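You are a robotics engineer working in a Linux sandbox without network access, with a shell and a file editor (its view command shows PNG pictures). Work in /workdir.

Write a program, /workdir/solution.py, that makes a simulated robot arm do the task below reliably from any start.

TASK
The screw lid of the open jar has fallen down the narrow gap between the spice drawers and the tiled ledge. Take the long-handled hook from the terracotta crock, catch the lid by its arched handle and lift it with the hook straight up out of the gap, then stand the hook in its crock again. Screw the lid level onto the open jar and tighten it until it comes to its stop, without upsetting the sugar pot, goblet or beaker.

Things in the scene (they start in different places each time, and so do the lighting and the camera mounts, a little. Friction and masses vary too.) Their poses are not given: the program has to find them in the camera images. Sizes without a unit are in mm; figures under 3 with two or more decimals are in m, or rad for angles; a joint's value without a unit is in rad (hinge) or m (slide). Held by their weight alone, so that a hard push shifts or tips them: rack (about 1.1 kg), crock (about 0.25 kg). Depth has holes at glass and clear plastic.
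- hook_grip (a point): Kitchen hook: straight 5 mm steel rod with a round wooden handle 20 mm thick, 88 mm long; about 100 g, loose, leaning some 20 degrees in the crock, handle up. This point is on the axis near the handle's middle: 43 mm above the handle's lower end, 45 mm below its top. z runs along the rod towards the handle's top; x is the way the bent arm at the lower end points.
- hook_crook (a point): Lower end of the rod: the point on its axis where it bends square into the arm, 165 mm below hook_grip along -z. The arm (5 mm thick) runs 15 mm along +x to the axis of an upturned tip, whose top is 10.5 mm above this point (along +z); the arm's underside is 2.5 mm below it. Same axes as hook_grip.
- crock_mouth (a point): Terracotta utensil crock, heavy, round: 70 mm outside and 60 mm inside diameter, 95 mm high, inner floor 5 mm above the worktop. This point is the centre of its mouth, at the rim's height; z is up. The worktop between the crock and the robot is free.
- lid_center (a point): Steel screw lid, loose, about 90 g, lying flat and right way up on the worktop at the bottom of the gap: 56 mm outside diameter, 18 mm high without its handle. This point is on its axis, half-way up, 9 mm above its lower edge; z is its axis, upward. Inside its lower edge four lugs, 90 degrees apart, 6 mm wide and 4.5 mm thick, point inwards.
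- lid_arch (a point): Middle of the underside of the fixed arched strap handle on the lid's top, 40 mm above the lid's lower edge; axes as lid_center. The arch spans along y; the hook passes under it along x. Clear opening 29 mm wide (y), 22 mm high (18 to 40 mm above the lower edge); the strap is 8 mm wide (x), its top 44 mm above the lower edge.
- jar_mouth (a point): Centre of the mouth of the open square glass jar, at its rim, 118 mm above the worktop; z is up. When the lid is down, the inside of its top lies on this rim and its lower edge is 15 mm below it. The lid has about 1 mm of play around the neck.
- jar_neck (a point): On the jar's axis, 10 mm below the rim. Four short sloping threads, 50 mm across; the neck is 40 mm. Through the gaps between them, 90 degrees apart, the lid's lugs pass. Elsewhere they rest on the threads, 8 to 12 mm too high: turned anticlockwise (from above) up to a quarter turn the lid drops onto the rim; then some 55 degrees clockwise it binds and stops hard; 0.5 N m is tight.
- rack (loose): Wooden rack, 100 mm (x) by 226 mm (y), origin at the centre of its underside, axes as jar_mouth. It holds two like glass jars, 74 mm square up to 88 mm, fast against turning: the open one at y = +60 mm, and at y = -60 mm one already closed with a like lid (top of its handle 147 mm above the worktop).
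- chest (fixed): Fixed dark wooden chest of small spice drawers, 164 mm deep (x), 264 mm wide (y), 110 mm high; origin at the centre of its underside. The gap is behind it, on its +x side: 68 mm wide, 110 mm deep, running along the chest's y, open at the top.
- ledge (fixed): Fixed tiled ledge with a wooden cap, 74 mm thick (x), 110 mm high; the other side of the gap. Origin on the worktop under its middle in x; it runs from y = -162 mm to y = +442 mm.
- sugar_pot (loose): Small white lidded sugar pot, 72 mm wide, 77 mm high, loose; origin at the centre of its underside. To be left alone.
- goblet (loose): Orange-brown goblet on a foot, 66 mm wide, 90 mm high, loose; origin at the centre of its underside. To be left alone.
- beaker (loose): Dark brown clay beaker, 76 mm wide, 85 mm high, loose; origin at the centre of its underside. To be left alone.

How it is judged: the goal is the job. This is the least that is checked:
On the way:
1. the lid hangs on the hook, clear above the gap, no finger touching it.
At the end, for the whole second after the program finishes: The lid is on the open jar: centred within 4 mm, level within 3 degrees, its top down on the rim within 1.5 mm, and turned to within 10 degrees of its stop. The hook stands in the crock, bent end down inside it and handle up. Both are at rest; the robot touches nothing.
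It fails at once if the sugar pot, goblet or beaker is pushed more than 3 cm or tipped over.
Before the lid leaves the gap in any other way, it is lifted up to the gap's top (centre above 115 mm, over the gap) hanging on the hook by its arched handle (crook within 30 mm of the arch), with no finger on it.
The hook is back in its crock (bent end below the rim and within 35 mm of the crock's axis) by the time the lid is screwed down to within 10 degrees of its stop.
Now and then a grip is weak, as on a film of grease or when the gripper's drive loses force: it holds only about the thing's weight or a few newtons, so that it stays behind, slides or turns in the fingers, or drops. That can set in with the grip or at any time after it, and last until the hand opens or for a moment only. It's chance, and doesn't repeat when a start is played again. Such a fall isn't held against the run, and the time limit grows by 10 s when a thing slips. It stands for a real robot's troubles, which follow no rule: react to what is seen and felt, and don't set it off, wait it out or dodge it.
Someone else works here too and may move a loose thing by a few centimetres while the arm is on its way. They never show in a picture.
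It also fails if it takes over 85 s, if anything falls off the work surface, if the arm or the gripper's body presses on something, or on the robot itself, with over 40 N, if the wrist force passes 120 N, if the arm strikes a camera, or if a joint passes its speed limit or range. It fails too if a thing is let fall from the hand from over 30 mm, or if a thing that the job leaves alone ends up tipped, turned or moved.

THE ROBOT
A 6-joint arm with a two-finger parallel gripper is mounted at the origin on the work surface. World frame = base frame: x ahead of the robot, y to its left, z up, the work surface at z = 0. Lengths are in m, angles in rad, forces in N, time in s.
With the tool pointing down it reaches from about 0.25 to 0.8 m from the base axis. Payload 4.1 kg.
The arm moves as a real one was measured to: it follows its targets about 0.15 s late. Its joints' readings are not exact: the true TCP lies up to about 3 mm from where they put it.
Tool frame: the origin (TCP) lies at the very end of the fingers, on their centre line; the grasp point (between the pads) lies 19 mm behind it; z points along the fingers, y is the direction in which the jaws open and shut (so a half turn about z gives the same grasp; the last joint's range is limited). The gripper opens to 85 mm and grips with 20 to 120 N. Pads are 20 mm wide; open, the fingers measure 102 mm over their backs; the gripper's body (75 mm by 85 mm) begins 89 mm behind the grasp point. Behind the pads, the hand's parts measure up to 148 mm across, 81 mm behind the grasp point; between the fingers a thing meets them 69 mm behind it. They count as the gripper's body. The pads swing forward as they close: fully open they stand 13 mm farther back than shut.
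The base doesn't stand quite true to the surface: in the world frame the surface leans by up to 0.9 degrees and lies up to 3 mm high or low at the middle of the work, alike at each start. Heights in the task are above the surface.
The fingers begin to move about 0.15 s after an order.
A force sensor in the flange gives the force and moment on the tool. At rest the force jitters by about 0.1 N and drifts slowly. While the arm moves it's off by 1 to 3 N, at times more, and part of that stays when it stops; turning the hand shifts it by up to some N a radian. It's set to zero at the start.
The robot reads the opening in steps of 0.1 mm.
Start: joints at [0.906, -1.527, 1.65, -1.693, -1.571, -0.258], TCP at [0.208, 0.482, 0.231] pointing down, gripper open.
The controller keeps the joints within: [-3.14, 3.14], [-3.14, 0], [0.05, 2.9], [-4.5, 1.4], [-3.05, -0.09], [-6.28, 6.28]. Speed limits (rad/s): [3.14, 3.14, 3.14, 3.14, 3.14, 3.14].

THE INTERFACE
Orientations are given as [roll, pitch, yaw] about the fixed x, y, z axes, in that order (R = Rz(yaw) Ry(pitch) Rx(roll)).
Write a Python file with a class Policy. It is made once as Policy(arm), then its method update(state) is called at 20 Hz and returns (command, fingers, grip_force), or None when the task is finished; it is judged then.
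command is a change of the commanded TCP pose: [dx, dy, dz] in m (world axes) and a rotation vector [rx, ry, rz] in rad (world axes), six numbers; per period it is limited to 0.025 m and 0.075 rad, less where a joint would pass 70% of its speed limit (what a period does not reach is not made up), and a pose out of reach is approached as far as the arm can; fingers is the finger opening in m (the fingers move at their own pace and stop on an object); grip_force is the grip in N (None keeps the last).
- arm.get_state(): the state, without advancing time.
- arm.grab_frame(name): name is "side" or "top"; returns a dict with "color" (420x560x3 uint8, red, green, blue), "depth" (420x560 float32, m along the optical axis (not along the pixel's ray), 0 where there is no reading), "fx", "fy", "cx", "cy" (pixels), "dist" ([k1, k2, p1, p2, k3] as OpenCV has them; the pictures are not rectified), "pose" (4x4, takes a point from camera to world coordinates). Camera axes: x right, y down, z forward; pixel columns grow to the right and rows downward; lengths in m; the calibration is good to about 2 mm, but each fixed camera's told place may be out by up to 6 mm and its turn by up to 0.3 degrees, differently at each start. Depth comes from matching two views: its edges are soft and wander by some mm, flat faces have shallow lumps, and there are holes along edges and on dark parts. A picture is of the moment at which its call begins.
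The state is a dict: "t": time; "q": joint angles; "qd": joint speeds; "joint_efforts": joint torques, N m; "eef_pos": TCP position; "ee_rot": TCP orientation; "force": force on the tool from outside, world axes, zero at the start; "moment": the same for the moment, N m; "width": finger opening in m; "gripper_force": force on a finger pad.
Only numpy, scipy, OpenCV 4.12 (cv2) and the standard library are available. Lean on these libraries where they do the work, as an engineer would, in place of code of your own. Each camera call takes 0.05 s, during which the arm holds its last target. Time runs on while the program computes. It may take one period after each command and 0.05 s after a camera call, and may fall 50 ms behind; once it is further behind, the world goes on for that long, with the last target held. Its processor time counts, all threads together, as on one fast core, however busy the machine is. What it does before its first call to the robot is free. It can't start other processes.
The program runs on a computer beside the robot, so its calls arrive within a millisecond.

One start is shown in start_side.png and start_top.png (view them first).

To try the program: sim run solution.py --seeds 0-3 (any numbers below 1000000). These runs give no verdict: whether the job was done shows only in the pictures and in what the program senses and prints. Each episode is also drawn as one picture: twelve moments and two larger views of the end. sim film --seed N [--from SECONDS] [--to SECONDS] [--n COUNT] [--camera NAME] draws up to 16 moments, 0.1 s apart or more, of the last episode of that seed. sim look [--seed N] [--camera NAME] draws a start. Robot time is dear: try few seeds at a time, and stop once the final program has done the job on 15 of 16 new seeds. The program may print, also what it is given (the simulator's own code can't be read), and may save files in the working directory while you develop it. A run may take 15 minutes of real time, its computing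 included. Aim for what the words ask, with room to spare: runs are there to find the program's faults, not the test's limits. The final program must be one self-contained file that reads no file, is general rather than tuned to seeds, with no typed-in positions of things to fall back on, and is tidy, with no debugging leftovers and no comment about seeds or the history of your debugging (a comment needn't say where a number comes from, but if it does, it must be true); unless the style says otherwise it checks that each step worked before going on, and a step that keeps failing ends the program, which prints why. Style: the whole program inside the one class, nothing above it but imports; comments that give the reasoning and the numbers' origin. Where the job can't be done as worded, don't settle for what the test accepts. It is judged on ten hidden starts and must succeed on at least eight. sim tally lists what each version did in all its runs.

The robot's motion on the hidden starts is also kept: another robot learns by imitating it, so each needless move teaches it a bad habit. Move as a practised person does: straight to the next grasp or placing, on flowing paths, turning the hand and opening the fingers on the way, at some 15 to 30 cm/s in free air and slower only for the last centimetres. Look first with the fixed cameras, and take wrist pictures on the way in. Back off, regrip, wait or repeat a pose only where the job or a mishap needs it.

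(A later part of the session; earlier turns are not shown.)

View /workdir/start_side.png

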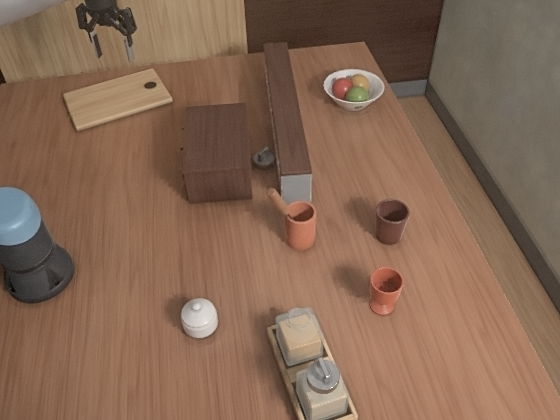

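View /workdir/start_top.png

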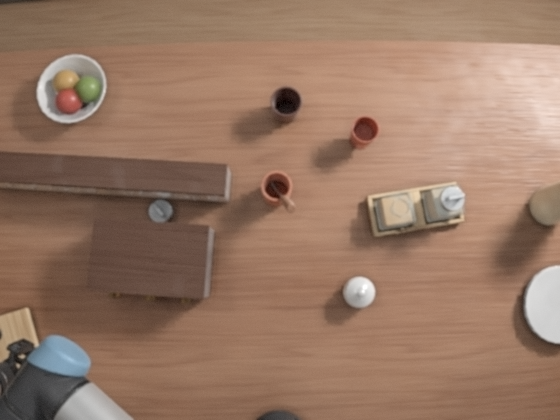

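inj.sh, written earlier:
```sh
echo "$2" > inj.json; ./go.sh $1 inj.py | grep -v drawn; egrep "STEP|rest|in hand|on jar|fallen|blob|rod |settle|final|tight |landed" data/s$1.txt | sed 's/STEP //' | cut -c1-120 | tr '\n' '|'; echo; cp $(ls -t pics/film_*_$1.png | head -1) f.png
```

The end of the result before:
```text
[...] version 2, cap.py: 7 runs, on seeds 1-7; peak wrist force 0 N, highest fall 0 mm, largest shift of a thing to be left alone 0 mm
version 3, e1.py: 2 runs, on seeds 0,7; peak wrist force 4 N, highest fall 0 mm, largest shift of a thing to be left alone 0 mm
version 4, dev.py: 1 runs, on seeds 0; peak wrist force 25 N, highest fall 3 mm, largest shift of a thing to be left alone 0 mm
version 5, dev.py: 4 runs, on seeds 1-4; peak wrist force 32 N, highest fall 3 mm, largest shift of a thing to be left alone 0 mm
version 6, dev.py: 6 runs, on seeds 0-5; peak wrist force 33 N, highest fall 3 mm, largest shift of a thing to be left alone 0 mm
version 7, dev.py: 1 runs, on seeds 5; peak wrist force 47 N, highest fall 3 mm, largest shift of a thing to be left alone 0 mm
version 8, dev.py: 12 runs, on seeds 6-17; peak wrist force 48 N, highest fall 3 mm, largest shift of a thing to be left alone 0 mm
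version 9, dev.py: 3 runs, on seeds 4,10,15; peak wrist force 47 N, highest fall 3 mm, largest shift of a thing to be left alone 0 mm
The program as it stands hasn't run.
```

```bash
cd /workdir && cat inj.py pl.py fr.py tb.py; cat data/s15.txt | cut -c1-160 | head -90
```

View /workdir/start_side.png

View /workdir/start_top.png

```text

# fault injection: open the fingers for a while at a moment of a step
import json
PLAN = json.load(open('/workdir/inj.json'))
Rec = Policy
class Policy(Rec):
    began = None; done = False
    def note(self, *a):
        super().note(*a)
        if a[0] == 'STEP' and a[1] == PLAN['step'] and self.began is None: self.began = self.t
    def grip_trouble(self):
        r = super().grip_trouble()
        if PLAN.get('fake') and self.began is not None and not self.done and self.t >= self.began + PLAN['after']:
            self.done = True; return 'INJECTED alarm'
        return r
    def update(self, state):
        out = super().update(state)
        if out and self.began is not None and PLAN.get('open') and 0 <= state['t'] - self.began - PLAN['after'] < PLAN['for'] - 1e-6:
            out = (out[0], PLAN['open'], out[2])
        return out
import sys;from u import *
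d=pickle.load(open('data/s%s.pkl'%sys.argv[1],'rb'));a,b=(float(x) for x in sys.argv[2:4]) if len(sys.argv)>2 else (0,99)
L=[s for s in d['log'][1:] if a<=s['t']<=b];g=lambda k:np.array([s[k] for s in L]);t=g('t')
p=g('p');yaw=np.unwrap(g('ee_rot')[:,2])
plot(t,[('xy',(p[:,:2]-p[-1,:2])*1e3),('z',np.c_[p[:,2],g('sent')[:,2]]*1e3),('speed',np.linalg.norm(np.gradient(g('eef_pos'),t,axis=0),axis=1)),('yaw',np.degrees(yaw)),('F',g('force')),('M',g('moment')),('w',g('width')*1e3),('gf',g('gripper_force'))])
import sys;from u import *;from solution import Policy;from types import SimpleNamespace as NS
d=pickle.load(open('data/s%s.pkl'%sys.argv[1],'rb'));a,b=(float(x) for x in sys.argv[2:4]) if len(sys.argv)>2 else (0,99)
P=Policy(None);ims=[]
for f in d['frames']:
    if a<=f['t']<=b:
        v=NS(camera=d['cameras'][f['name']]);z=f['p'][2]
        c=P.project(v,f['p']+f['R'].apply([0,0,.1 if z>.15 and f['t']<16 else 0])).astype(int)+100
        im=np.pad(f['color'],((100,100),(100,100),(0,0)))[c[1]-56:c[1]+56,c[0]-45:c[0]+45,::-1]
        if im.shape[:2]!=(112,90):continue
        im=cv2.resize((255*(im/255)**.8).astype(np.uint8),None,fx=4,fy=4,interpolation=cv2.INTER_CUBIC);cv2.putText(im,'%.2f'%f['t'],(5,20),0,.6,(0,255,255),2);ims.append(im)
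ims=ims[:20];ims+=[ims[0]*0]*(-len(ims)%5)
cv2.imwrite('o.png',np.vstack([np.hstack(ims[i:i+5]) for i in range(0,len(ims),5)]))
import sys;from u import *
np.set_printoptions(precision=2,suppress=True,linewidth=200,floatmode='fixed',sign=' ')
d=pickle.load(open('data/s%s.pkl'%sys.argv[1],'rb'));a,b=(float(x) for x in sys.argv[2:4]);st=int(sys.argv[4]) if len(sys.argv)>4 else 1
L=[s for s in d['log'][1:] if a<=s['t']<=b];s0=L[0]
for s in L[::st]: print('%.2f'%s['t'],s['p']*1e3,(s['sent']-s['p'])*1e3,'%.1f'%np.degrees(s['ee_rot'][2]),s['force']-s0['force'],s['moment']-s0['moment'],'%.1f %.1f'%(s['width']*1e3,s['gripper_force']))
 0.10    edges [  -0.9681    1.4186   -2.8513 -170.7673] 125 0.5840
 0.10    edges [  -0.1364    0.2745   -1.4693 -135.9942] 125 0.7120
 0.10    edges [  -0.0099   -0.0238    0.7905 -153.4598] 125 0.7440
 0.10    edges [ -2.6332   5.5131  -4.7328 103.3509] 87 0.8161
 0.10    edges [  0.2461  -0.033    1.6766 123.7124] 86 0.8837
 0.10    edges [-0.2343  0.096  -1.9253 78.7425] 86 0.9419
 0.10 chest [0.4601 0.2884 0.    ] [-0.0015  0.0039  0.    ]
 0.10 hook [-138.9829   22.24  ] [0.0064 0.0056 0.0075]
 0.10 lid top 31 [-0.      0.      0.0023] 0.0005
 0.10 crock [ 0.6    -0.0579  0.    ] lid [0.5801 0.3363 0.    ] 51.1445 off -0.0019
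 0.10 rack [ 0.5194 -0.2329  0.    ] 0.1845 spot [ 0.4009 -0.0387  0.    ] frame [ 0.    -0.    -0.003]
 0.10 STEP reach_hook
 3.16 crock moved [0.001  0.0001 0.    ]
 4.21 STEP draw_hook
 4.71 closed 0.0187 41.5032
 5.66 hook seen [-0.1001  1.9828  2.281 ] spin -10 (-10) match 0.67 of 0.71
 5.66 STEP enter_gap
 6.96 hook seen [0.3732 1.2736 2.014 ] spin -10 (-10) match 0.72 of 0.74
 7.31 hook seen [0.5643 1.2626 1.8573] spin -10 (-10) match 0.76 of 0.77
 7.61 hook seen [0.8013 1.3943 1.635 ] spin -10 (-10) match 0.76 of 0.77
 7.61 lid top 40 [0.0003 0.0002 0.0026] 0.0007
 7.61 lid side [0.004  0.0027 0.    ]
 8.61 STEP lift_lid
 9.71 STEP regrip_in_gap
10.81 rest [0.0002 0.0001 0.002 ] False
11.31 closed 0.0186 41.7902
11.61 STEP lift_lid
12.91 hangs 226 0.0022 [0.5781 0.3337 0.0597]
13.51 hangs 247 0.0055 [0.5778 0.3317 0.1366]
13.51 STEP set_lid_down
16.51 STEP unhook
17.31 STEP return_hook
18.16 hook seen [-3.3598  2.8479 -0.8779] spin 0 (0) match 0.80 of 0.85
19.41 STEP leave_hook
20.11 STEP take_lid
21.11 handle points 146
21.11 lid top 48 [0.     0.     0.0006] 0.0006
21.11 lid on table [ 0.0054 -0.0027  0.    ]
21.96 STEP raise_lid
22.36 closed 0.0533 39.5544
22.36 push 14.5188
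22.76 STEP centre_lid
23.61    holes [ 0.5153 -0.2312  0.2342]
23.61    edges [   0.4252   -1.0704   -4.6855 -321.1017] 128 0.7344
23.61    edges [  -0.0663   -0.1992    0.5942 -255.6877] 128 0.8750
23.61 rack [ 0.5157 -0.2325  0.    ] 0.2301
24.26 rack change 0.0000
24.26    edges [    0.2029    -2.0477 -1185.0287] 60 0.7000
24.26    edges [    0.0496     0.3784 -1015.3738] 60 0.6500
24.26    edges [   -0.0361    -0.0282 -1013.0902] 60 0.7500
24.26 held lid [ 0.0002 -0.0017  0.    ]
24.26 STEP seat_lid
25.51 landed [-0.     -0.0005  0.1143]
25.51 STEP find_thread
26.21 dropped 0.0900 [-0.0001 -0.0008  0.1068]
26.56 down [ 0.0005 -0.0012  0.1036]
26.56 STEP tighten
28.66 tight 0.9237 0.0350 0.5085 [-0.001  -0.001   0.1038]
28.91 STEP leave_jar
29.91 final height 0.1022
```

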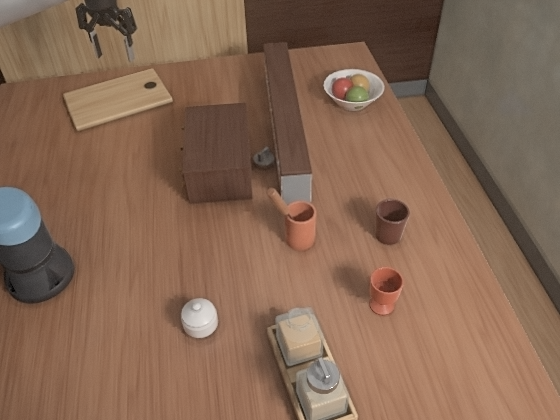

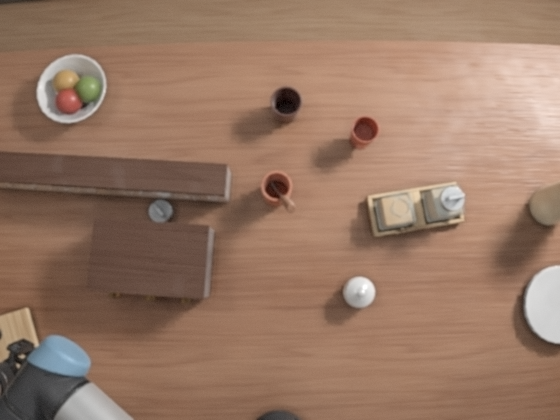

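```bash
cd /workdir && cp solution.py v3.py && python3 - <<'P'
from ed import *
rep('''        self.lid, self.lid_yaw = self.find_lid(top, self.gap_middle, 0.2, in_gap=True)
''','''        seen = self.find_lid(top, self.gap_middle, 0.2, in_gap=True) or self.find_lid(side, self.gap_middle, 0.2, in_gap=True)
        if not seen:
            raise RuntimeError("the lid is not to be seen in the gap")
        self.lid, self.lid_yaw = seen
''')
rep('''        core = np.vstack(cores)
''','''        core = np.vstack(cores)
        if len(core) < 10:
            raise RuntimeError("the hook's handle is not to be seen")
''')
rep('''        rim = np.vstack(rims)[::2]
''','''        if not rims:
            raise RuntimeError("the jars are not to be seen")
        rim = np.vstack(rims)[::2]
''')
rep('''        self.note("lid top", len(out), fit.x, np.median(abs(fit.fun)))
''','')
P
bash inj.sh 20 '{"step":"set_lid_down","after":0.6,"fake":1}'; bash inj.sh 21 '{"step":"centre_lid","after":0.05,"open":0.075,"for":0.4}'
```

```text
seed 20: ran (44.5 s, 0.05 s of it while the program computed)
  peaks : {'wrist_N': 46.76, 'joint_speed': 0.62}; upsets: ['rack was moved 26 mm at 36.0 s']
    10.7 s: INJECTED alarm
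    16.0 s: the grip on the hook has gone weak
    17.6 s: the fingers did not close on the hook
1 run
 0.10 reach_hook| 3.85 draw_hook| 5.30 enter_gap| 8.15 lift_lid|10.05 set_lid_down|10.65 regrip_on_worktop|15.30 rest [ 0.0001 -0.0008 -0.0012] False|16.00 regrip_on_worktop|16.35 rest [ 0.0002 -0.0008 -0.001 ] False|17.65 look_for_hook|21.95 blob 286 [0.3058 0.0626 0.0178] [0.0034 0.0052 0.0265]|21.95 rod [0.1006 0.0003]|21.95 fallen [0.3058 0.0626 0.01  ] [-0.7039  0.7103 -0.    ] 0.7500 0|21.95 rescue_hook|30.40 feel_into_crock|31.80 leave_hook|32.50 take_lid|34.50 raise_lid|35.30 centre_lid|37.05 seat_lid|38.35 landed [-0.0004 -0.0002  0.1122]|38.35 find_thread|39.80 tighten|41.85 tight 0.9267 0.0140 0.6176 [-0.0021  0.001   0.1014]|42.10 leave_jar|43.10 final height 0.1025|
seed 21: ran (32.61 s, 0.06 s of it while the program computed)
  peaks : {'wrist_N': 45.71, 'joint_speed': 0.47}
    19.3 s: the grip on the lid has gone weak
    19.9 s: the lid has left the hand
1 run
 0.10 reach_hook| 3.81 draw_hook| 5.26 enter_gap| 7.96 lift_lid| 9.86 set_lid_down|12.61 unhook|13.41 return_hook|15.56 leave_hook|16.26 take_lid|18.26 raise_lid|19.06 centre_lid|19.31 put_lid_back|19.91 look_for_lid|20.61 take_lid|22.16 raise_lid|22.96 centre_lid|24.81 seat_lid|26.16 landed [-0.0004 -0.0006  0.1122]|26.16 find_thread|28.21 tighten|29.96 tight 0.8597 0.0070 0.5908 [ 0.0002 -0.0013  0.103 ]|30.21 leave_jar|31.21 final height 0.1012|
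```

```bash
cd /workdir && python3 tb.py 20 14.8 17.8; sim film --seed 20 --from 14.5 --to 32 --n 16
```

```text
14.80 [424.15 -53.72 162.47] [ 0.80 -0.13 -2.42] 135.9 [ 0.00  0.00  0.00] [ 0.00  0.00  0.00] 18.7 41.4
14.85 [424.14 -53.72 161.38] [ 0.81 -0.13 -1.89] 135.9 [-0.09  0.23  0.90] [ 0.01 -0.00 -0.00] 18.7 41.4
14.90 [424.15 -53.72 160.45] [ 0.80 -0.14 -1.37] 135.9 [-0.24  0.41  0.60] [ 0.02 -0.00 -0.00] 18.7 41.4
14.95 [424.13 -53.71 159.62] [ 0.82 -0.15 -0.80] 135.9 [ 0.22  0.27  0.78] [ 0.01 -0.01 -0.00] 18.7 41.4
15.00 [424.13 -53.71 158.94] [ 0.82 -0.15 -0.25] 135.9 [ 0.80  0.25  0.47] [ 0.01 -0.01 -0.00] 18.7 41.4
15.05 [424.13 -53.71 158.41] [ 0.82 -0.14  0.27] 135.9 [ 0.43  0.45  0.60] [ 0.01 -0.01 -0.01] 18.7 41.4
15.10 [424.14 -53.70 158.02] [ 0.81 -0.15  0.66] 135.9 [ 0.37  0.41  0.47] [ 0.01 -0.02 -0.01] 18.7 41.4
15.15 [424.14 -53.72 157.77] [ 0.81 -0.14  0.91] 135.9 [ 0.34  0.04  0.71] [ 0.02 -0.01 -0.01] 18.7 41.4
15.20 [424.14 -53.71 157.62] [ 0.81 -0.15  1.06] 135.9 [ 0.33  0.18  0.98] [ 0.01 -0.01 -0.01] 18.7 41.4
15.25 [424.14 -53.71 157.55] [ 0.81 -0.15  1.13] 135.9 [ 0.37 -0.07  0.65] [-0.00 -0.01 -0.00] 18.7 41.4
15.30 [424.14 -53.71 157.50] [ 0.81 -0.15  1.18] 135.9 [ 0.44  0.17  0.61] [ 0.00 -0.00 -0.01] 18.7 41.4
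15.35 [424.15 -53.73 157.48] [ 0.80 -0.13  1.20] 135.9 [ 0.35  0.17  0.78] [ 0.00 -0.00 -0.01] 18.7 41.4
15.40 [424.15 -53.71 157.46] [ 0.81 -0.14  1.22] 135.9 [ 0.43 -0.02  1.14] [ 0.01 -0.01 -0.01] 18.7 41.4
15.45 [424.16 -53.72 157.47] [ 0.80 -0.13  1.22] 135.9 [ 0.56  0.11  0.73] [ 0.00 -0.00 -0.01] 18.7 41.4
15.50 [424.17 -53.72 157.48] [ 0.78 -0.14  1.20] 135.9 [ 0.12  0.06  1.72] [-0.03  0.03  0.00] 24.0 0.0
15.55 [424.18 -53.76 157.51] [ 0.77 -0.10  1.18] 135.9 [ 0.12  0.00  1.51] [-0.03  0.02 -0.01] 24.8 0.0
15.60 [424.20 -53.76 157.52] [ 0.75 -0.10  1.16] 135.9 [ 0.35 -0.09  1.61] [-0.03  0.02 -0.00] 24.8 0.0
15.65 [424.20 -53.74 157.52] [ 0.76 -0.11  1.16] 135.9 [ 0.31  0.14  1.53] [-0.03  0.03 -0.00] 24.8 0.0
15.70 [424.21 -53.74 157.53] [ 0.74 -0.12  1.15] 135.9 [ 0.88  1.10  3.97] [ 0.29 -0.20  0.01] 19.0 27.0
15.75 [424.30 -53.72 157.62] [ 0.65 -0.13  1.07] 135.9 [ 0.39  0.43  3.02] [ 0.19 -0.08 -0.00] 18.6 41.2
15.80 [424.30 -53.72 157.62] [ 0.68 -0.17  1.28] 135.9 [ 0.49  0.43  3.10] [ 0.18 -0.10  0.00] 18.6 41.2
15.85 [424.30 -53.72 157.63] [ 0.77 -0.25  1.89] 135.9 [ 0.52  0.37  2.85] [ 0.18 -0.09 -0.00] 18.6 41.2
15.90 [424.29 -53.71 157.66] [ 0.89 -0.36  2.68] 135.9 [ 0.79  0.50  2.11] [ 0.14 -0.16 -0.00] 18.6 41.3
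15.95 [424.23 -53.71 157.77] [ 1.06 -0.47  3.40] 135.9 [ 0.65  0.72  0.76] [ 0.13 -0.13 -0.01] 19.0 32.4
16.00 [424.22 -53.79 158.09] [ 0.09  0.14 -0.20] 135.9 [ 0.48  0.14  0.96] [ 0.00 -0.01 -0.01] 19.8 4.4
16.05 [424.33 -53.90 158.68] [ 0.12  0.49 -1.12] 135.9 [ 0.32  0.23  1.28] [-0.02 -0.03 -0.00] 19.9 2.4
16.10 [424.39 -53.92 158.69] [ 0.09  0.55 -1.19] 135.9 [ 0.35  0.32  1.98] [-0.02 -0.03 -0.00] 19.9 2.4
16.15 [424.08 -53.73 157.91] [ 0.39  0.35 -0.41] 135.9 [ 0.13  0.60  1.11] [ 0.05 -0.00  0.00] 19.9 2.3
16.20 [423.91 -53.53 157.28] [ 0.57  0.16  0.22] 135.9 [ 0.57  0.96  0.98] [ 0.06  0.00 -0.00] 19.9 2.3
16.25 [423.79 -53.36 156.84] [ 0.68 -0.01  0.66] 135.9 [ 0.49  0.60  1.08] [ 0.05  0.01  0.00] 19.9 2.3
16.30 [423.75 -53.31 156.61] [ 0.72 -0.06  0.89] 135.9 [ 0.32  0.44  1.26] [ 0.04  0.01 -0.00] 19.9 2.3
16.35 [423.74 -53.28 156.50] [ 0.73 -0.09  1.00] 135.9 [ 0.48  0.10  1.36] [ 0.03  0.00 -0.01] 19.9 2.3
16.40 [423.73 -53.27 156.43] [ 0.75 -0.10  1.07] 135.9 [ 0.29 -0.00  1.34] [ 0.03  0.00 -0.01] 19.9 2.3
16.45 [423.73 -53.26 156.39] [ 0.75 -0.11  1.11] 135.9 [ 0.32 -0.04  1.60] [ 0.02  0.01 -0.01] 19.9 2.3
16.50 [423.73 -53.26 156.38] [ 0.74 -0.12  1.12] 135.9 [ 0.42 -0.09  1.16] [ 0.02  0.01 -0.00] 19.9 2.3
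16.55 [423.72 -53.27 156.36] [ 0.76 -0.10  1.14] 135.9 [ 0.63 -0.28  1.00] [-0.03  0.04 -0.01] 25.2 0.0
16.60 [423.71 -53.27 156.35] [ 0.77 -0.11  1.15] 135.9 [ 0.21 -0.23  1.26] [-0.02  0.05 -0.01] 25.9 0.0
16.65 [423.71 -53.26 156.35] [ 0.77 -0.11  1.16] 135.9 [ 0.48 -0.01  1.11] [-0.03  0.05 -0.01] 25.9 0.0
16.70 [423.72 -53.26 156.35] [ 0.75 -0.11  1.15] 135.9 [ 0.16 -0.14  1.09] [-0.01  0.05 -0.01] 25.9 0.0
16.75 [423.72 -53.26 156.35] [ 0.76 -0.11  1.15] 135.9 [ 0.15 -0.08  1.09] [-0.02  0.04 -0.00] 19.9 0.0
16.80 [423.71 -53.27 156.34] [ 0.76 -0.10  1.16] 135.9 [ 0.36  0.07  1.23] [-0.03  0.05 -0.00] 12.4 0.0
16.85 [423.72 -53.26 156.34] [ 0.76 -0.11  1.16] 135.9 [ 0.36  0.20  1.11] [-0.02  0.05 -0.01] 5.0 0.0
16.90 [423.71 -53.27 156.34] [ 0.76 -0.10  1.16] 135.9 [ 0.37 -0.14  1.19] [-0.02  0.04 -0.02] 0.3 0.0
16.95 [423.71 -53.26 156.33] [ 0.77 -0.11  1.17] 135.9 [ 0.49 -0.09  1.07] [-0.02  0.04 -0.01] 0.0 0.0
17.00 [423.71 -53.26 156.34] [ 0.76 -0.11  1.16] 135.9 [ 0.32  0.07  1.10] [-0.03  0.05 -0.01] 0.0 0.0
17.05 [423.72 -53.27 156.35] [ 0.76 -0.11  1.15] 135.9 [ 0.13  0.01  1.38] [-0.01  0.04 -0.01] 0.0 0.0
17.10 [423.72 -53.26 156.35] [ 0.75 -0.11  1.15] 135.9 [ 0.47  0.21  1.14] [-0.03  0.04 -0.00] 0.0 0.0
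17.15 [423.72 -53.27 156.35] [ 0.76 -0.11  1.16] 135.9 [ 0.18  0.26  1.22] [-0.02  0.05 -0.01] 0.0 0.0
17.20 [423.72 -53.28 156.36] [ 0.75 -0.09  1.14] 135.9 [ 0.36 -0.08  1.11] [-0.02  0.04 -0.01] 0.0 0.0
17.25 [423.72 -53.28 156.35] [ 0.75 -0.09  1.15] 135.9 [ 0.34 -0.12  0.93] [-0.03  0.04 -0.01] 0.0 0.0
17.30 [423.71 -53.27 156.34] [ 0.77 -0.10  1.16] 135.9 [ 0.08  0.31  1.25] [-0.02  0.04 -0.02] 0.0 0.0
17.35 [423.71 -53.25 156.34] [ 0.76 -0.12  1.16] 135.9 [ 0.49 -0.16  1.17] [-0.02  0.04 -0.01] 0.0 0.0
17.40 [423.72 -53.27 156.35] [ 0.76 -0.11  1.15] 135.9 [ 0.15  0.02  1.02] [-0.02  0.05 -0.01] 0.0 0.0
17.45 [423.71 -53.26 156.34] [ 0.77 -0.11  1.16] 135.9 [ 0.42 -0.03  1.18] [-0.02  0.05 -0.01] 0.0 0.0
17.50 [423.71 -53.27 156.34] [ 0.76 -0.10  1.16] 135.9 [ 0.31 -0.05  1.17] [-0.02  0.05 -0.01] 0.0 0.0
17.55 [423.71 -53.26 156.34] [ 0.77 -0.11  1.16] 135.9 [ 0.40 -0.14  1.17] [-0.03  0.05 -0.00] 0.0 0.0
17.60 [423.72 -53.26 156.36] [ 0.75 -0.11  1.15] 135.9 [ 0.38 -0.02  1.08] [-0.02  0.05 -0.01] 0.0 0.0
17.65 [423.71 -53.27 156.34] [ 0.00  0.00  0.00] 135.9 [ 0.19 -0.12  1.36] [-0.02  0.05 -0.02] 0.0 0.0
17.70 [423.72 -53.29 156.34] [-0.01  0.02 -0.00] 135.9 [ 0.37 -0.03  1.06] [-0.04  0.03 -0.00] 0.0 0.0
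17.75 [423.64 -53.32 156.14] [ 0.07  0.05  0.20] 135.9 [ 0.51 -0.30  1.26] [-0.03  0.03 -0.02] 0.0 0.0
17.80 [423.35 -53.24 155.74] [ 0.36 -0.03  0.59] 135.9 [ 0.04  0.33  1.19] [-0.01  0.06 -0.00] 0.0 0.0
picture: /workdir/pics/part_3_20.png
```

View /workdir/pics/part_3_20.png

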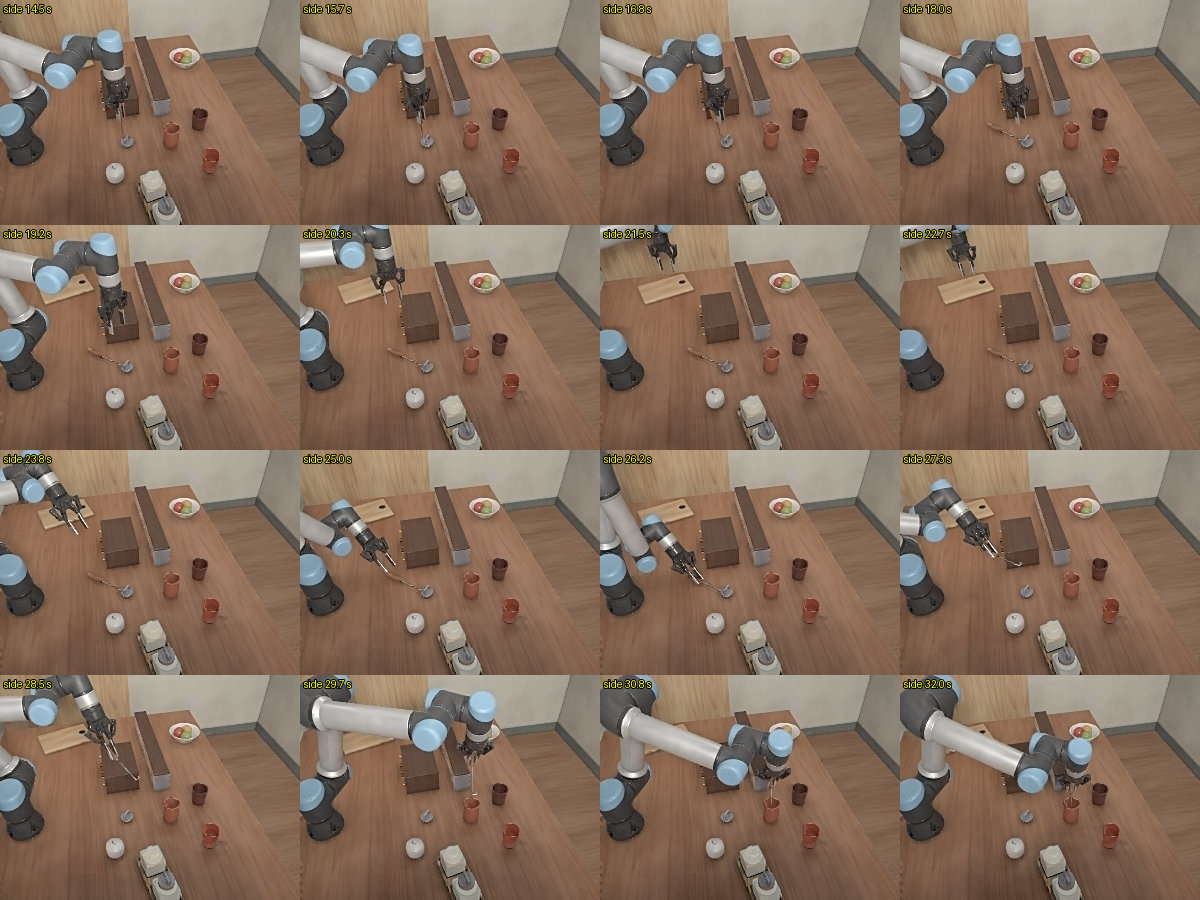

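```bash
cd /workdir && cat > wk.py <<'P'
import pickle,glob,sys,numpy as np
for f in (['data/s%s.pkl'%a for a in sys.argv[1:]] or sorted(glob.glob('data/s*.pkl'))):
    L=pickle.load(open(f,'rb'))['log']
    i=1
    while i<len(L)-1:
        s=L[i]
        if L[i-1]['gripper_force']>33 and s['gripper_force']<33 and all(x['opening']==0 for x in L[max(0,i-6):i+1]):
            print(f,'%.2f'%s['t'])
            seg=L[i-3:i+36]
            print('  gf',' '.join('%4.0f'%x['gripper_force'] for x in seg))
            print('  w ',' '.join('%4.1f'%(x['width']*1e3) for x in seg))
            print('  op',' '.join('%4.0f'%(x['opening']*1e3) for x in seg))
            print('  z ',' '.join('%4.0f'%(x['p'][2]*1e3) for x in seg))
            print('  Fz',' '.join('%4.1f'%(x['force'][2]) for x in seg))
            i+=20
        i+=1
P
python3 wk.py
```

```text
data/s13.pkl 4.60
  gf   42   42   41   32    4   28   28   28   28   28   28   29   29   29   28   28    0    0    0    0    0    0    0    0    0    0    0    0    0    0    0    0    0    0   19   41   41   41   41
  w  18.7 18.7 18.6 19.0 19.8 19.0 19.0 19.0 19.0 19.0 19.0 19.0 19.0 19.0 19.0 19.0 25.0 32.5 40.0 47.4 54.2 55.0 55.0 55.0 55.0 55.0 55.0 55.0 55.0 55.0 49.0 41.7 34.1 26.6 19.3 18.7 18.7 18.7 18.7
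  op    0    0    0    0    0    0    0    0    0    0    0    0   55   55   55   55   55   55   55   55   55   55   55   55   55   55    0    0    0    0    0    0    0    0    0    0    0    0    0
  z   137  137  138  138  140  143  145  143  142  141  140  139  139  139  139  139  139  139  139  139  139  139  139  139  139  138  138  138  137  137  137  137  137  137  137  137  137  137  137
  Fz  1.7  1.5 -0.3 -1.7 -1.7 -1.3  0.2 -1.5 -1.4 -1.2  0.7  6.5  8.9  6.4  3.3  1.9 -0.3 -0.2 -0.0  0.4  0.0  0.1  0.1  0.0 -0.1 -0.2 -0.1  0.1  0.1  0.1  0.0 -0.3  0.1  0.0  0.8  1.0  1.0  0.7 -0.7
data/s20.pkl 15.95
  gf   41   41   41   32    4    2    2    2    2    2    2    2    2    2    2    0    0    0    0    0    0    0    0    0    0    0    0    0    0    0    0    0    0    0    0    0    0    0    0
  w  18.6 18.6 18.6 19.0 19.8 19.9 19.9 19.9 19.9 19.9 19.9 19.9 19.9 19.9 19.9 25.2 25.9 25.9 25.9 19.9 12.4  5.0  0.3  0.0  0.0  0.0  0.0  0.0  0.0  0.0  0.0  0.0  0.0  0.0  0.0  0.0  0.0  0.0  0.0
  op    0    0    0    0    0    0    0    0    0    0    0   26   26   26   26    0    0    0    0    0    0    0    0    0    0    0    0    0    0    0    0    0    0    0    0    0    0   60   60
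  z   158  158  158  158  158  159  159  158  157  157  157  157  156  156  156  156  156  156  156  156  156  156  156  156  156  156  156  156  156  156  156  156  156  156  156  156  156  156  156
  Fz  2.1  1.8  1.1 -0.3 -0.1  0.2  0.9  0.1 -0.1  0.0  0.2  0.3  0.3  0.6  0.1 -0.0  0.2  0.1  0.0  0.0  0.2  0.1  0.2  0.0  0.1  0.3  0.1  0.2  0.1 -0.1  0.2  0.1 -0.0  0.1  0.1  0.1  0.0  0.3  0.0
data/s21.pkl 19.31
  gf   42   42   42    0    0    0    0    0    0    0    0    0    0    0    0    0    0    6    0    0    0    0    0    0    0    0    0    0    0    0    0    0    0    0    0    0    0    0    0
  w  53.1 53.1 53.1 59.1 66.5 73.8 74.9 74.9 74.9 74.9 74.9 69.0 61.6 54.1 46.6 39.0 31.6 24.2 16.6 22.5 30.0 37.5 45.1 52.5 60.0 67.6 75.1 77.9 77.9 77.9 77.9 77.9 77.9 77.9 77.9 77.9 77.9 77.9 77.9
  op    0    0    0    0    0    0    0    0    0    0    0    0    0    0    0   78   78   78   78   78   78   78   78   78   78   78   78   78   78   78   78   78   78   78   78   78   78   78   78
  z    50   62   74   86   97  103   98   87   75   62   50   39   30   25   21   19   18   17   18   18   18   18   18   19   21   25   32   41   51   60   73   76   80   88   97  108  119  129  137
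  Fz -1.9 -1.1 -1.5  0.6  3.9  6.0  2.5  0.5  0.3  0.6  0.4  0.2 -1.6 -0.3 -0.5  0.1 -0.0 11.4  0.7  0.1  0.6  0.4  0.3 -0.4 -0.9 -1.6 -0.9 -0.5 -0.4  0.5  0.7 -1.2 -1.8 -1.4 -0.3 -1.1 -0.2  0.3  1.4
data/s3.pkl 4.31
  gf   41   41   41   10   27   27   27   27   27   27   27   27   27   27   27   27    0    0    0    0    0    0    0    0    0    0    0    0    0    0    0    0    0    0   19   41   41   41   41
  w  18.7 18.7 18.7 19.7 19.1 19.1 19.1 19.1 19.1 19.1 19.1 19.1 19.1 19.1 19.1 19.1 25.0 32.5 40.0 47.4 54.2 55.0 55.0 55.0 55.0 55.0 55.0 55.0 55.0 55.0 49.0 41.7 34.1 26.6 19.3 18.7 18.7 18.7 18.7
  op    0    0    0    0    0    0    0    0    0    0    0    0   55   55   55   55   55   55   55   55   55   55   55   55   55   55    0    0    0    0    0    0    0    0    0    0    0    0    0
  z   134  134  134  136  139  141  139  138  137  136  135  135  134  134  134  134  134  135  135  135  135  135  134  134  134  134  134  134  134  133  133  133  133  133  133  134  133  133  134
  Fz  1.6  0.1 -1.4 -1.6 -0.7  0.8 -0.8 -0.9 -0.8 -0.0  0.0  1.0  3.4  2.6  1.0  0.3  0.4  0.4  0.3  0.5  0.3  0.2  0.4  0.2  0.3  0.1  0.5  0.2  0.2  0.4  0.2  0.3  0.4  0.4  1.8  1.4  1.4  1.1 -0.2
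data/s5.pkl 4.25
  gf   41   41   41   32    5   27   27   27   27   27   27   27   28   28   28   27   27    0    0    0    0    0    0    0    0    0    0    0    0    0    0    0    0    0    0   19   41   41   41
  w  18.7 18.7 18.7 19.0 19.8 19.1 19.1 19.1 19.1 19.1 19.1 19.1 19.1 19.1 19.1 19.1 19.1 25.0 32.5 40.0 47.6 54.2 55.0 55.0 55.0 55.0 55.0 55.0 55.0 55.0 55.0 49.0 41.7 34.1 26.6 19.3 18.7 18.7 18.7
  op    0    0    0    0    0    0    0    0    0    0    0    0    0   55   55   55   55   55   55   55   55   55   55   55   55   55   55    0    0    0    0    0    0    0    0    0    0    0    0
  z   132  132  132  133  135  138  139  138  136  135  134  134  133  133  133  134  134  134  133  133  133  133  133  133  133  133  133  132  132  132  132  132  132  132  132  132  132  132  132
  Fz  0.7  0.2 -1.2 -2.4 -2.2 -1.6 -0.1 -1.9 -2.5 -1.9 -1.5  0.8  6.6  7.1  4.4  2.0  1.0 -1.2 -0.9 -1.1 -1.2 -0.7 -1.0 -1.0 -1.3 -1.1 -1.7 -1.5 -1.3 -1.6 -1.5 -1.8 -1.6 -1.5 -1.3 -0.3 -0.6 -0.7 -0.5
data/s9.pkl 4.61
  gf   41   41   34   26   25   25   25   25   43   43   43   43   43   43   43   43   43   43   43   43   43   43   43   43   43   43   43   43   43   43   43   43   43   43   43   43   43   43   43
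  w  18.6 18.6 18.9 19.1 19.1 19.1 19.1 19.1 18.6 18.6 18.6 18.6 18.6 18.6 18.6 18.6 18.6 18.6 18.6 18.6 18.6 18.6 18.6 18.6 18.6 18.6 18.6 18.6 18.6 18.6 18.6 18.6 18.6 18.6 18.6 18.6 18.6 18.6 18.6
  op    0    0    0    0    0    0    0    0    0    0    0    0    0    0    0    0    0    0    0    0    0    0    0    0    0    0    0    0    0    0    0    0    0    0    0    0    0    0    0
  z   134  135  136  140  144  150  157  165  175  184  194  204  214  224  234  244  253  262  276  280  285  291  295  297  299  299  299  299  298  298  297  296  295  294  293  292  291  290  288
  Fz -0.3 -1.8 -1.7 -2.3 -2.6 -2.1 -2.4 -2.4 -2.7 -1.4 -1.7 -2.5 -2.3 -1.5 -1.9 -1.3 -1.9 -3.0  0.1 -2.4 -1.4 -0.8 -1.1 -1.0 -1.0 -0.7 -1.5 -2.1 -1.4 -1.7 -1.9 -1.8 -1.9 -2.3 -2.4 -1.4 -1.0 -1.9 -1.7
```

```bash
cd /workdir && cat > part1.py <<'EOF'
from collections import Counter, deque
from types import SimpleNamespace

import cv2
import numpy as np
from scipy.optimize import least_squares
from scipy.spatial.distance import cdist
from scipy.spatial.transform import Rotation as Rot


class Policy:
    """Fishes the lid out of the gap with the hook, stands the hook back in its crock and screws the lid on the jar.

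    The job is a chain of steps. Each is a generator that yields once per control period and returns the next step:

        reach_hook, draw_hook, enter_gap, lift_lid, set_lid_down, unhook, return_hook, leave_hook,
        take_lid, raise_lid, centre_lid, seat_lid, find_thread, tighten, leave_jar

    A step checks its own result, and the grip is watched all the time. When either raises a Mishap, the chain goes
    on with the step named in self.remedy. A step's fourth failure, or a RuntimeError, ends the program.

    Positions are in the worktop's frame (z = 0 on the worktop, as the cameras see it), in m and rad. Things are found
    in the depth pictures and then fitted to colour edges, which are sharper. The cameras and the joint readings are
    each out by more than the arch and the jar allow, so the hook and the lid are measured in the hand by the same
    camera that sees where they have to go: the errors then cancel. Sizes of things are the task's; clearances, times
    and picture thresholds are chosen values unless a comment derives them.
    """

    UP = np.array([0.0, 0.0, 1.0])
    PERIOD = 0.05
    SPEED, TURN_RATE = 0.30, 1.3            # peaks of a move; its mean is 2 / pi of that
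    GRIP = 40.0                             # ample for things that weigh 1 N

    CROCK_RIM, CROCK_FLOOR = 0.095, 0.005
    WALL = 0.110                            # height of the chest and the ledge
    ROD = 0.0025                            # radius of the hook's rod and arm
    LID_RADIUS, LID_TOP = 0.028, 0.018
    JAR_RIM, LID_DOWN = 0.118, 0.103        # the lid's lower edge ends 15 mm below the rim

    # The handle spans 122 to 210 mm from the crook. With the fingertips at 138 mm the pads lie wholly on it, its top
    # stays 16 mm short of the palm, and a slipping hook has 72 mm to slide before it is lost.
    HOLD = 0.138
    # With the crook at this height the arm passes 4.5 mm over the lid's top and its tip 4.5 mm under the arch.
    PASS_HEIGHT = 0.025
    SLOT = 0.0075                           # the strap hangs half-way along the 15 mm arm
    LEAN = 0.36                             # the hook leans some 20 degrees in the crock
    SEARCH = 10                             # pixels around its expected place in which the crook is sought
    SPINS = np.radians(np.arange(-180, 180, 10))    # ways the arm may point: the round handle does not tell

    class Mishap(Exception):
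        """A step has gone wrong in a way that a remedy may put right."""

    def __init__(self, arm):
        self.arm = arm
        self.job = self.do_job()
        self.remedy = None
        self.cameras = {}
        self.frame_R, self.frame_p = Rot.identity(), np.zeros(3)    # the worktop's frame in the robot's
        self.moves = []
        self.opening, self.grip = 0.085, self.GRIP
        self.watch = None                   # what the hand holds
        self.recent = deque(maxlen=8)       # ordered grip and upward force of the last 0.4 s
        self.lid_out = False                # whether the lid has left the gap
        self.lid_turn = 0.0                 # turn of the hand that finds room beside a fallen lid

    def update(self, state):
        self.sense(state)
        self.recent.append((self.grip, self.force[2]))
        trouble = self.grip_trouble()
        try:
            if trouble:
                self.job.throw(self.Mishap(trouble))
            else:
                next(self.job)
        except StopIteration:
            return None
        except RuntimeError as why:
            print("Stopped:", why)
            return None
        return self.command(), self.opening, self.grip

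    def do_job(self):
        self.survey()
        step, failures = self.reach_hook, Counter()
        while step:
            try:
                step = yield from step()
            except self.Mishap as mishap:
                failures[step.__name__] += 1
                if failures[step.__name__] > 3:
                    raise RuntimeError(f"{step.__name__} keeps failing: {mishap}")
                print(f"{self.t:.1f} s: {mishap}")
                self.halt()
                if self.watch and not self.holding():
                    step, self.watch = self.watch.if_lost, None
                else:
                    step = self.remedy
                    if self.watch:
                        self.watch.trusted = False      # the same alarm must not interrupt its own remedy

    # ------------------------------------------------------------------ the grip

    def holding(self):
        return self.width > self.watch.width - 0.007

    def firm(self):
        """Whether the pads press as ordered. Weak grips were seen to read 70 % of that or less."""
        return self.squeeze > 0.8 * min(grip for grip, _ in self.recent)

    def upthrust(self):
        """The recent rise of the upward force, in which the sensor's slow drift cancels."""
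        return self.force[2] - min(force for _, force in self.recent)

    def grip_trouble(self):
        watch = self.watch
        if not watch:
            return None
        if not self.holding():
            return f"the {watch.name} has left the hand"
        if not watch.trusted:
            return None
        if not self.firm():
            return f"the grip on the {watch.name} has gone weak"
        # The pads sink in deeper when less of the handle is left between them.
        if watch.name == "hook" and self.width < watch.width - 0.0006:
            return "the hook is sliding out of the fingers"
        # Moving alone puts the force sensor off by 1 to 3 N, at times more.
        if watch.name == "hook" and self.upthrust() > 10:
            return "the hook has struck something"
        return None

    def grasp(self, name, size, if_lost):
        """Closes on a thing. size is the opening read then: the thing's width less the pads' give."""
        self.watch, self.opening, self.grip = None, 0.0, self.GRIP
        end = self.t + 0.9
        while self.squeeze < 0.85 * self.grip and self.t < end:
            yield
        yield
        if abs(self.width - size) > 0.006:
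            self.remedy = if_lost
            raise self.Mishap(f"the fingers did not close on the {name}")
        self.recent.clear()
        self.watch = SimpleNamespace(name=name, width=self.width, if_lost=if_lost, trusted=True)

    def renew_grip(self):
        """Lets go of a weakly held hook and closes again, briefly: standing free, it soon topples out of the pads."""
        self.watch = None
        for pause in (0.1, 0.2, 0.3):
            if self.firm() or self.width < 0.012:
                return
            self.opening = self.width + 0.006
            yield from self.wait(pause)
            self.opening = 0.0
            yield from self.wait(0.3)

    def release(self, opening):
        self.watch, self.opening = None, opening
        yield from self.wait(0.3)           # the fingers start 0.15 s after the order

    # ------------------------------------------------------------------ the hook and the gap

    def reach_hook(self):
        """Slides the open fingers down along the handle, with a second look on the way in case the crock is moved."""
        self.remedy, self.opening = self.look_for_hook, 0.055
        tcp, R = self.hook_grasp()
        self.go(tcp + 0.11 * self.axis, R)
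        yield from self.until(left=0.55)
        view = self.look("side")
        crock = self.find_crock(view, self.crock)
        if np.linalg.norm(crock - self.crock) > 0.006:
            self.crock = crock
            self.fit_hook([view])
            tcp, R = self.hook_grasp()
            self.go(tcp + 0.11 * self.axis, R, 0.6)
        yield from self.until(left=0.4)
        self.go(tcp, R, 0.9)
        yield from self.until()
        return self.draw_hook

    def hook_grasp(self, tilt=None):
        """The hand's pose on the handle: jaws level, fingers along the rod or else at a given tilt from upright."""
        lean = self.heading(self.axis)
        back = self.axis if tilt is None else np.sin(tilt) * self.ray(lean) + np.cos(tilt) * self.UP
        jaw = self.ray(self.nearest(lean + np.pi / 2, self.heading(self.goal.R.apply([0, 1, 0]))))
        return self.crook + self.HOLD * self.axis, Rot.from_matrix(np.c_[np.cross(jaw, -back), jaw, -back])

    def draw_hook(self):
        """Lifts the crook up the crock's axis, and rights the hook as it clears the rim."""
        self.remedy, self.start = self.let_hook_settle, self.goal
        yield from self.grasp("hook", 0.019, self.look_for_hook)
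        # A leaning hook rests with its arm pointing away from the lean; that is the first guess of its spin.
        self.anchor_hook(self.crook, self.axis, -self.axis * [1, 1, 0])
        self.go(self.p + self.crock + 0.125 * self.UP - self.crook, None, 0.9)
        yield from self.until(left=0.35)
        self.carry(self.crock + 0.165 * self.UP, self.arm_heading(), time=0.7)
        yield from self.until(left=0.3)
        self.check_hook(self.look("side"))
        return self.enter_gap

    def check_hook(self, view):
        if self.sight_hook(view) < 0.5:     # the true crook was seen to match with 0.56 to 0.87
            raise self.Mishap("the hook is not where the hand took it")

    def enter_gap(self):
        """Carries the hook over the walls, sighting it on the way, and lowers it in front of the arch."""
        self.remedy, self.lifts = self.put_hook_back, 0
        for left, time in ((0.7, None), (0.35, 0.3), (0.05, 0.3)):
            way = self.nearest(self.lid_yaw, self.arm_heading())
            self.carry(self.in_gap(self.lid - 0.025 * self.ray(way), 0.012) + 0.145 * self.UP, way, time=time)
            yield from self.until(left=left)
            view = self.look("side")
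            self.check_hook(view)
        seen = self.find_lid(view, self.lid, 0.08, in_gap=True)
        if seen and np.linalg.norm(seen[0] - self.lid) > 0.012:
            self.lid, self.lid_yaw = seen
            return self.enter_gap
        # The tip reaches 17.5 mm ahead of the crook and the strap 4 mm from the lid's axis, so 25 mm leaves 3.5 mm.
        # Along the gap there is room for more, and the side camera, looking that way, is least sure there.
        self.remedy = self.regrip_in_gap
        start = self.lid - (0.025 + 0.003 * abs(self.ray(way) @ self.gap_along)) * self.ray(way)
        self.carry(start + 0.05 * self.UP, way, time=0.7)
        yield from self.until(left=0.35)
        self.carry(start + self.PASS_HEIGHT * self.UP, way, time=0.65)
        yield from self.until()
        return self.lift_lid

    def in_gap(self, point, play):
        """The nearest point within play of the gap's middle line."""
        off = (point - self.gap_middle) @ self.gap_across
        return point - (off - np.clip(off, -play, play)) * self.gap_across

    def lift_lid(self):
        """Passes the arm under the arch and lifts the lid straight up, until it is 30 mm above the walls."""
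        self.remedy = self.regrip_in_gap
        self.lifts += 1
        way = self.arm_heading()
        # The rod meets the strap 6.5 mm from the lid's axis. Going a little further makes sure that the tip is through.
        beyond = 0.002 + 0.0015 * abs(self.ray(way) @ self.gap_along)
        self.carry(self.lid - (0.0065 - beyond) * self.ray(way) + self.PASS_HEIGHT * self.UP, way, time=0.6)
        yield from self.until()
        self.carry(self.crook_at(self.goal) + 0.045 * self.UP, way, time=0.8)
        yield from self.until(left=0.1)
        self.check_lid_hangs(self.look("side"), 0.01)
        self.carry(self.in_gap(self.lid, 0.0) - self.SLOT * self.ray(way) + 0.18 * self.UP, way, time=0.8)
        yield from self.until(left=0.2)
        self.check_lid_hangs(self.look("side"), 0.012)
        self.lid_out = True
        return self.set_lid_down

    def check_lid_hangs(self, view, slack):
        """The lid's 0.9 N is lost in the force sensor's errors, so look for its top, due 19.5 mm below the crook."""
        crook, xyz = self.crook_at(view), self.cloud(view)
        under = self.within(view, crook + self.SLOT * self.ray(self.arm_heading()), 0.026)
        steel = under & (self.warmth(view.color) < 0.13)
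        heights = xyz[steel & (xyz[..., 2] > 0.008) & (xyz[..., 2] < crook[2] + 0.01), 2]
        if len(heights) <= 40 or np.median(heights) < crook[2] - 0.0195 - slack:
            raise self.Mishap("the lid has not come up with the hook")

    def set_lid_down(self):
        """Puts the lid on the free worktop, where the fingers can take it. It touches down at a crook of 37.5 mm."""
        self.remedy = self.regrip_on_worktop
        way = self.arm_heading()
        spot = self.spot - self.SLOT * self.ray(way)
        self.carry(spot + 0.175 * self.UP, way)
        yield from self.until(left=0.45)
        self.carry(spot + 0.055 * self.UP, way, time=0.8)
        yield from self.until(left=0.3)
        self.carry(spot + self.PASS_HEIGHT * self.UP, way, time=0.75)
        yield from self.until()
        self.lid = self.spot
        return self.unhook

    def unhook(self):
        """Backs out of the arch and rises. In the gap, after lifts that failed, there is less room for both."""
        way = self.arm_heading()
        out = self.lid - (0.033 if self.lid_out else 0.0255) * self.ray(way)
        self.carry(out + self.PASS_HEIGHT * self.UP, way, time=0.5)
        yield from self.until(left=0.05)
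        self.remedy = self.put_hook_back
        self.carry(out + 0.14 * self.UP, way, time=0.7)
        yield from self.until(left=0.35 if self.lid_out else 0.0)
        return self.return_hook

    def return_hook(self):
        """Lowers the crook into the crock while leaning the hook as it will stand, so that it hardly falls."""
        self.remedy = self.put_hook_back
        way = self.way_into_crock()
        self.carry(self.crock - 0.007 * self.ray(way) + 0.135 * self.UP, way)
        yield from self.until(left=0.3)
        view = self.look("side")
        self.crock = self.find_crock(view, self.crock)
        self.check_hook(view)
        self.carry(self.crock - 0.007 * self.ray(way) + 0.125 * self.UP, way, time=0.35)
        yield from self.until(left=0.2)
        self.carry(self.crock - 0.003 * self.ray(way) + 0.06 * self.UP, way, 0.15, time=0.6)
        yield from self.until(left=0.3)
        self.remedy = self.feel_into_crock
        # 11 mm leaves the crook 3.5 mm above the crock's floor.
        self.carry(self.crock + 0.007 * self.ray(way) + 0.011 * self.UP, way, self.LEAN, time=0.8)
        yield from self.until()
        return self.leave_hook

    def way_into_crock(self):
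        """The arm's heading that takes the least turning and still leans the handle to the free side, the robot's."""
        outward = self.heading(self.crock)
        return outward + np.clip(self.wrap(self.arm_heading() - outward), -1.4, 1.4)

    def leave_hook(self):
        self.remedy = self.look_for_hook
        yield from self.release(0.078)
        self.go(self.goal.p - self.goal.R.apply([0, 0, 0.10]), None, 0.6)
        yield from self.until(left=0.2)
        return self.take_lid if self.lid_out else self.look_for_hook

    # ------------------------------------------------------------------ remedies for the hook

    def let_hook_settle(self):
        """Trouble on leaving the crock: stands the hook down again and takes it anew."""
        yield from self.feel_towards(self.start)
        if np.linalg.norm(self.p - self.start.p) < 0.002:
            yield from self.renew_grip()
        else:
            yield from self.release(0.055)      # it has slid in the fingers, which must go back down the handle
        self.go(self.start.p, self.start.R, 0.1)
        yield from self.until()
        return self.draw_hook

    def rest_and_regrip(self, place):
        """Stands the hook on the lid's top, which tells how far it has slid, and renews the grip there."""
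        rest = place + (self.LID_TOP + self.ROD) * self.UP
        yield from self.feel_towards(SimpleNamespace(p=self.goal.p + rest - self.crook_at(self.goal), R=self.goal.R))
        arm, _, axis = (self.R * self.hook_axes()).as_matrix().T
        self.anchor_hook(rest, axis, arm)
        yield from self.renew_grip()
        yield from self.grasp("hook", 0.019, self.look_for_hook)
        self.carry(place + self.PASS_HEIGHT * self.UP, self.arm_heading(), time=0.3)
        yield from self.until()

    def regrip_in_gap(self):
        """Tries the lift once more; after that, or if the hook came down on the arch, starts again from the crock."""
        if self.lifts == 0 and self.upthrust() > 10 and self.crook_at(self)[2] > 0.035:
            return self.put_hook_back
        yield from self.rest_and_regrip(self.crook_at(self.goal) * [1, 1, 0])
        return self.lift_lid if self.lifts < 2 else self.unhook

    def regrip_on_worktop(self):
        """Trouble with the lid on the hook: finishes the trip higher up, as the hook may hang lower, and feels down."""
        way = self.arm_heading()
        spot = self.spot - self.SLOT * self.ray(way)
        if np.linalg.norm((self.crook_at(self.goal) - spot)[:2]) > 0.02:
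            self.carry(self.crook_at(self.goal) * [1, 1, 0] + 0.22 * self.UP, way)
            yield from self.until(left=0.25)
            self.carry(spot + 0.22 * self.UP, way)
            yield from self.until(left=0.3)
        if self.crook_at(self.goal)[2] > 0.1:
            self.carry(spot + 0.09 * self.UP, way)
            yield from self.until()
        self.lid = self.spot
        yield from self.rest_and_regrip(spot)
        return self.unhook

    def put_hook_back(self):
        """Returns a hook that may have slid or swung in the fingers, after measuring it above the crock."""
        clear = 0.345 * self.UP             # even held by its very top, 210 mm long, it clears the walls
        self.go(self.goal.p * [1, 1, 0] + clear)
        yield from self.until(left=0.25)
        # It can swing only about the jaws' axis, so point that axis at the camera.
        sight = self.heading(self.cameras["side"].pose[:3, 3] - self.crock)
        self.go(self.crock + clear, self.pointing_down(sight + np.pi / 2))
        yield from self.until()
        yield from self.wait(0.15)
        view = self.look("side")
        self.find_hook_in_hand(view)
        self.crock = self.find_crock(view, self.crock)
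        way = self.way_into_crock()
        self.carry(self.crock - 0.005 * self.ray(way) + 0.125 * self.UP, way)
        yield from self.until(left=0.1)
        self.carry(self.crock + 0.04 * self.UP, way, 0.2, time=0.8)
        yield from self.until()
        return self.feel_into_crock

    def feel_into_crock(self):
        way = self.arm_heading()
        floor = self.crock + 0.006 * self.ray(way) + (self.CROCK_FLOOR + 0.003) * self.UP
        yield from self.feel_towards(self.carrying(floor, way, self.LEAN))
        return self.leave_hook

    def look_for_hook(self):
        """With an empty hand: finds out where the hook is now, and takes up the job from there."""
        self.remedy = self.look_for_hook
        yield from self.release(0.06)
        if self.goal.p[2] < 0.22:           # the handle may still be between the fingers
            self.go(self.goal.p + self.goal.R.apply([0, 0, -0.08]))
            yield from self.until()
        yield from self.wait(0.3)
        view = self.look("side")
        if not self.hook_in_crock(view):
            yield from self.stand_clear()
            view = self.look("side")
        top = self.look("top")
        self.crock = self.find_crock(view, self.crock)
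        if not self.hook_in_crock(view):
            self.find_fallen_hook(top, view)
            return self.rescue_hook
        if self.lid_out:
            return self.take_lid
        self.lid, self.lid_yaw = self.find_lid(top, self.lid, 0.1, in_gap=True) or (self.lid, self.lid_yaw)
        self.fit_hook([view])
        return self.reach_hook

    def stand_clear(self):
        """Goes back to where the arm started, from where it hides nothing from the cameras."""
        self.go(np.r_[self.goal.p[:2], max(self.goal.p[2], self.home.p[2])])
        yield from self.until(left=0.25)
        self.go(self.home.p, self.pointing_down(self.heading(self.home.R.apply([1, 0, 0]))))
        yield from self.until()

    def rescue_hook(self):
        """Takes a fallen hook slantwise and stands it in the crock, where it can be taken properly."""
        self.opening = 0.045
        tcp, R = self.hook_grasp(self.tilt)
        back = R.apply([0, 0, -1])
        self.go(tcp + 0.05 * back + max(0.05, 0.22 - tcp[2]) * self.UP, R)
        yield from self.until(left=0.2)
        self.go(tcp + 0.075 * back)
        yield from self.until(left=0.2)
        self.go(tcp + 0.012 * back)
        yield from self.until()
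        yield from self.feel_towards(SimpleNamespace(p=tcp, R=R))
        yield from self.grasp("hook", 0.018, self.look_for_hook)
        self.watch.trusted = False          # there is no safer place than the crock to make for
        self.anchor_hook(self.crook, self.axis, np.cross(np.cross(self.axis, self.UP), self.axis))
        self.go(self.goal.p * [1, 1, 0] + 0.3 * self.UP, None, 1.2)
        yield from self.until(left=0.2)
        way = self.nearest(self.heading(self.crock) + np.pi / 2, self.heading(self.axis) + np.pi)
        self.carry(self.crock + 0.16 * self.UP, way, self.LEAN)
        yield from self.until(left=0.1)
        self.carry(self.crock + 0.003 * self.ray(way) + 0.04 * self.UP, way, self.LEAN, time=1.0)
        yield from self.until()
        return self.feel_into_crock

    # ------------------------------------------------------------------ the lid and the jar

    def take_lid(self):
        """Comes down around the lid, checking on the way that the hook stands and just where the lid lies."""
        self.remedy, self.opening = self.look_for_lid, 0.078
        R = self.pointing_down(self.facing_camera() + self.lid_turn)
        self.go(self.lid + 0.2 * self.UP, R)
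        yield from self.until(left=0.45)
        self.go(self.lid + 0.035 * self.UP, R, 1.0)
        yield from self.until(left=0.5)
        view = self.look("side")
        if not self.hook_in_crock(view):
            self.remedy = self.look_for_hook
            raise self.Mishap("the hook is not standing in the crock")
        seen = self.find_lid(view, self.lid, 0.07)
        if not seen:
            raise self.Mishap("the lid is not where it was put")
        moved, self.lid = np.linalg.norm(seen[0] - self.lid), seen[0]
        if moved > 0.015:
            self.go(self.lid + 0.06 * self.UP, R, 0.5)
            yield from self.until(left=0.1)
        # The fingertips go level with the lid's lower edge: any lower, they would foul the jar's shoulder.
        self.go(self.lid, R, 0.85)
        yield from self.until()
        return self.raise_lid

    def facing_camera(self):
        """The hand's heading at which the side camera sees the lid between the fingers when it is over the jar."""
        return self.heading(self.cameras["side"].pose[:3, 3] - self.rack)

    def grasp_lid(self, if_lost):
        self.zero = self.force, self.moment
        yield from self.grasp("lid", 0.053, if_lost)
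        # The pads swing forward as they close and push the arm up; it was measured to give 1 mm to about 16 N.
        hand = self.goal.p + self.push() / 16000 * self.UP
        self.lid_in_hand = self.R.inv().apply(self.lid - hand) * [1, 0, 1]     # the jaws centre it in y

    def raise_lid(self):
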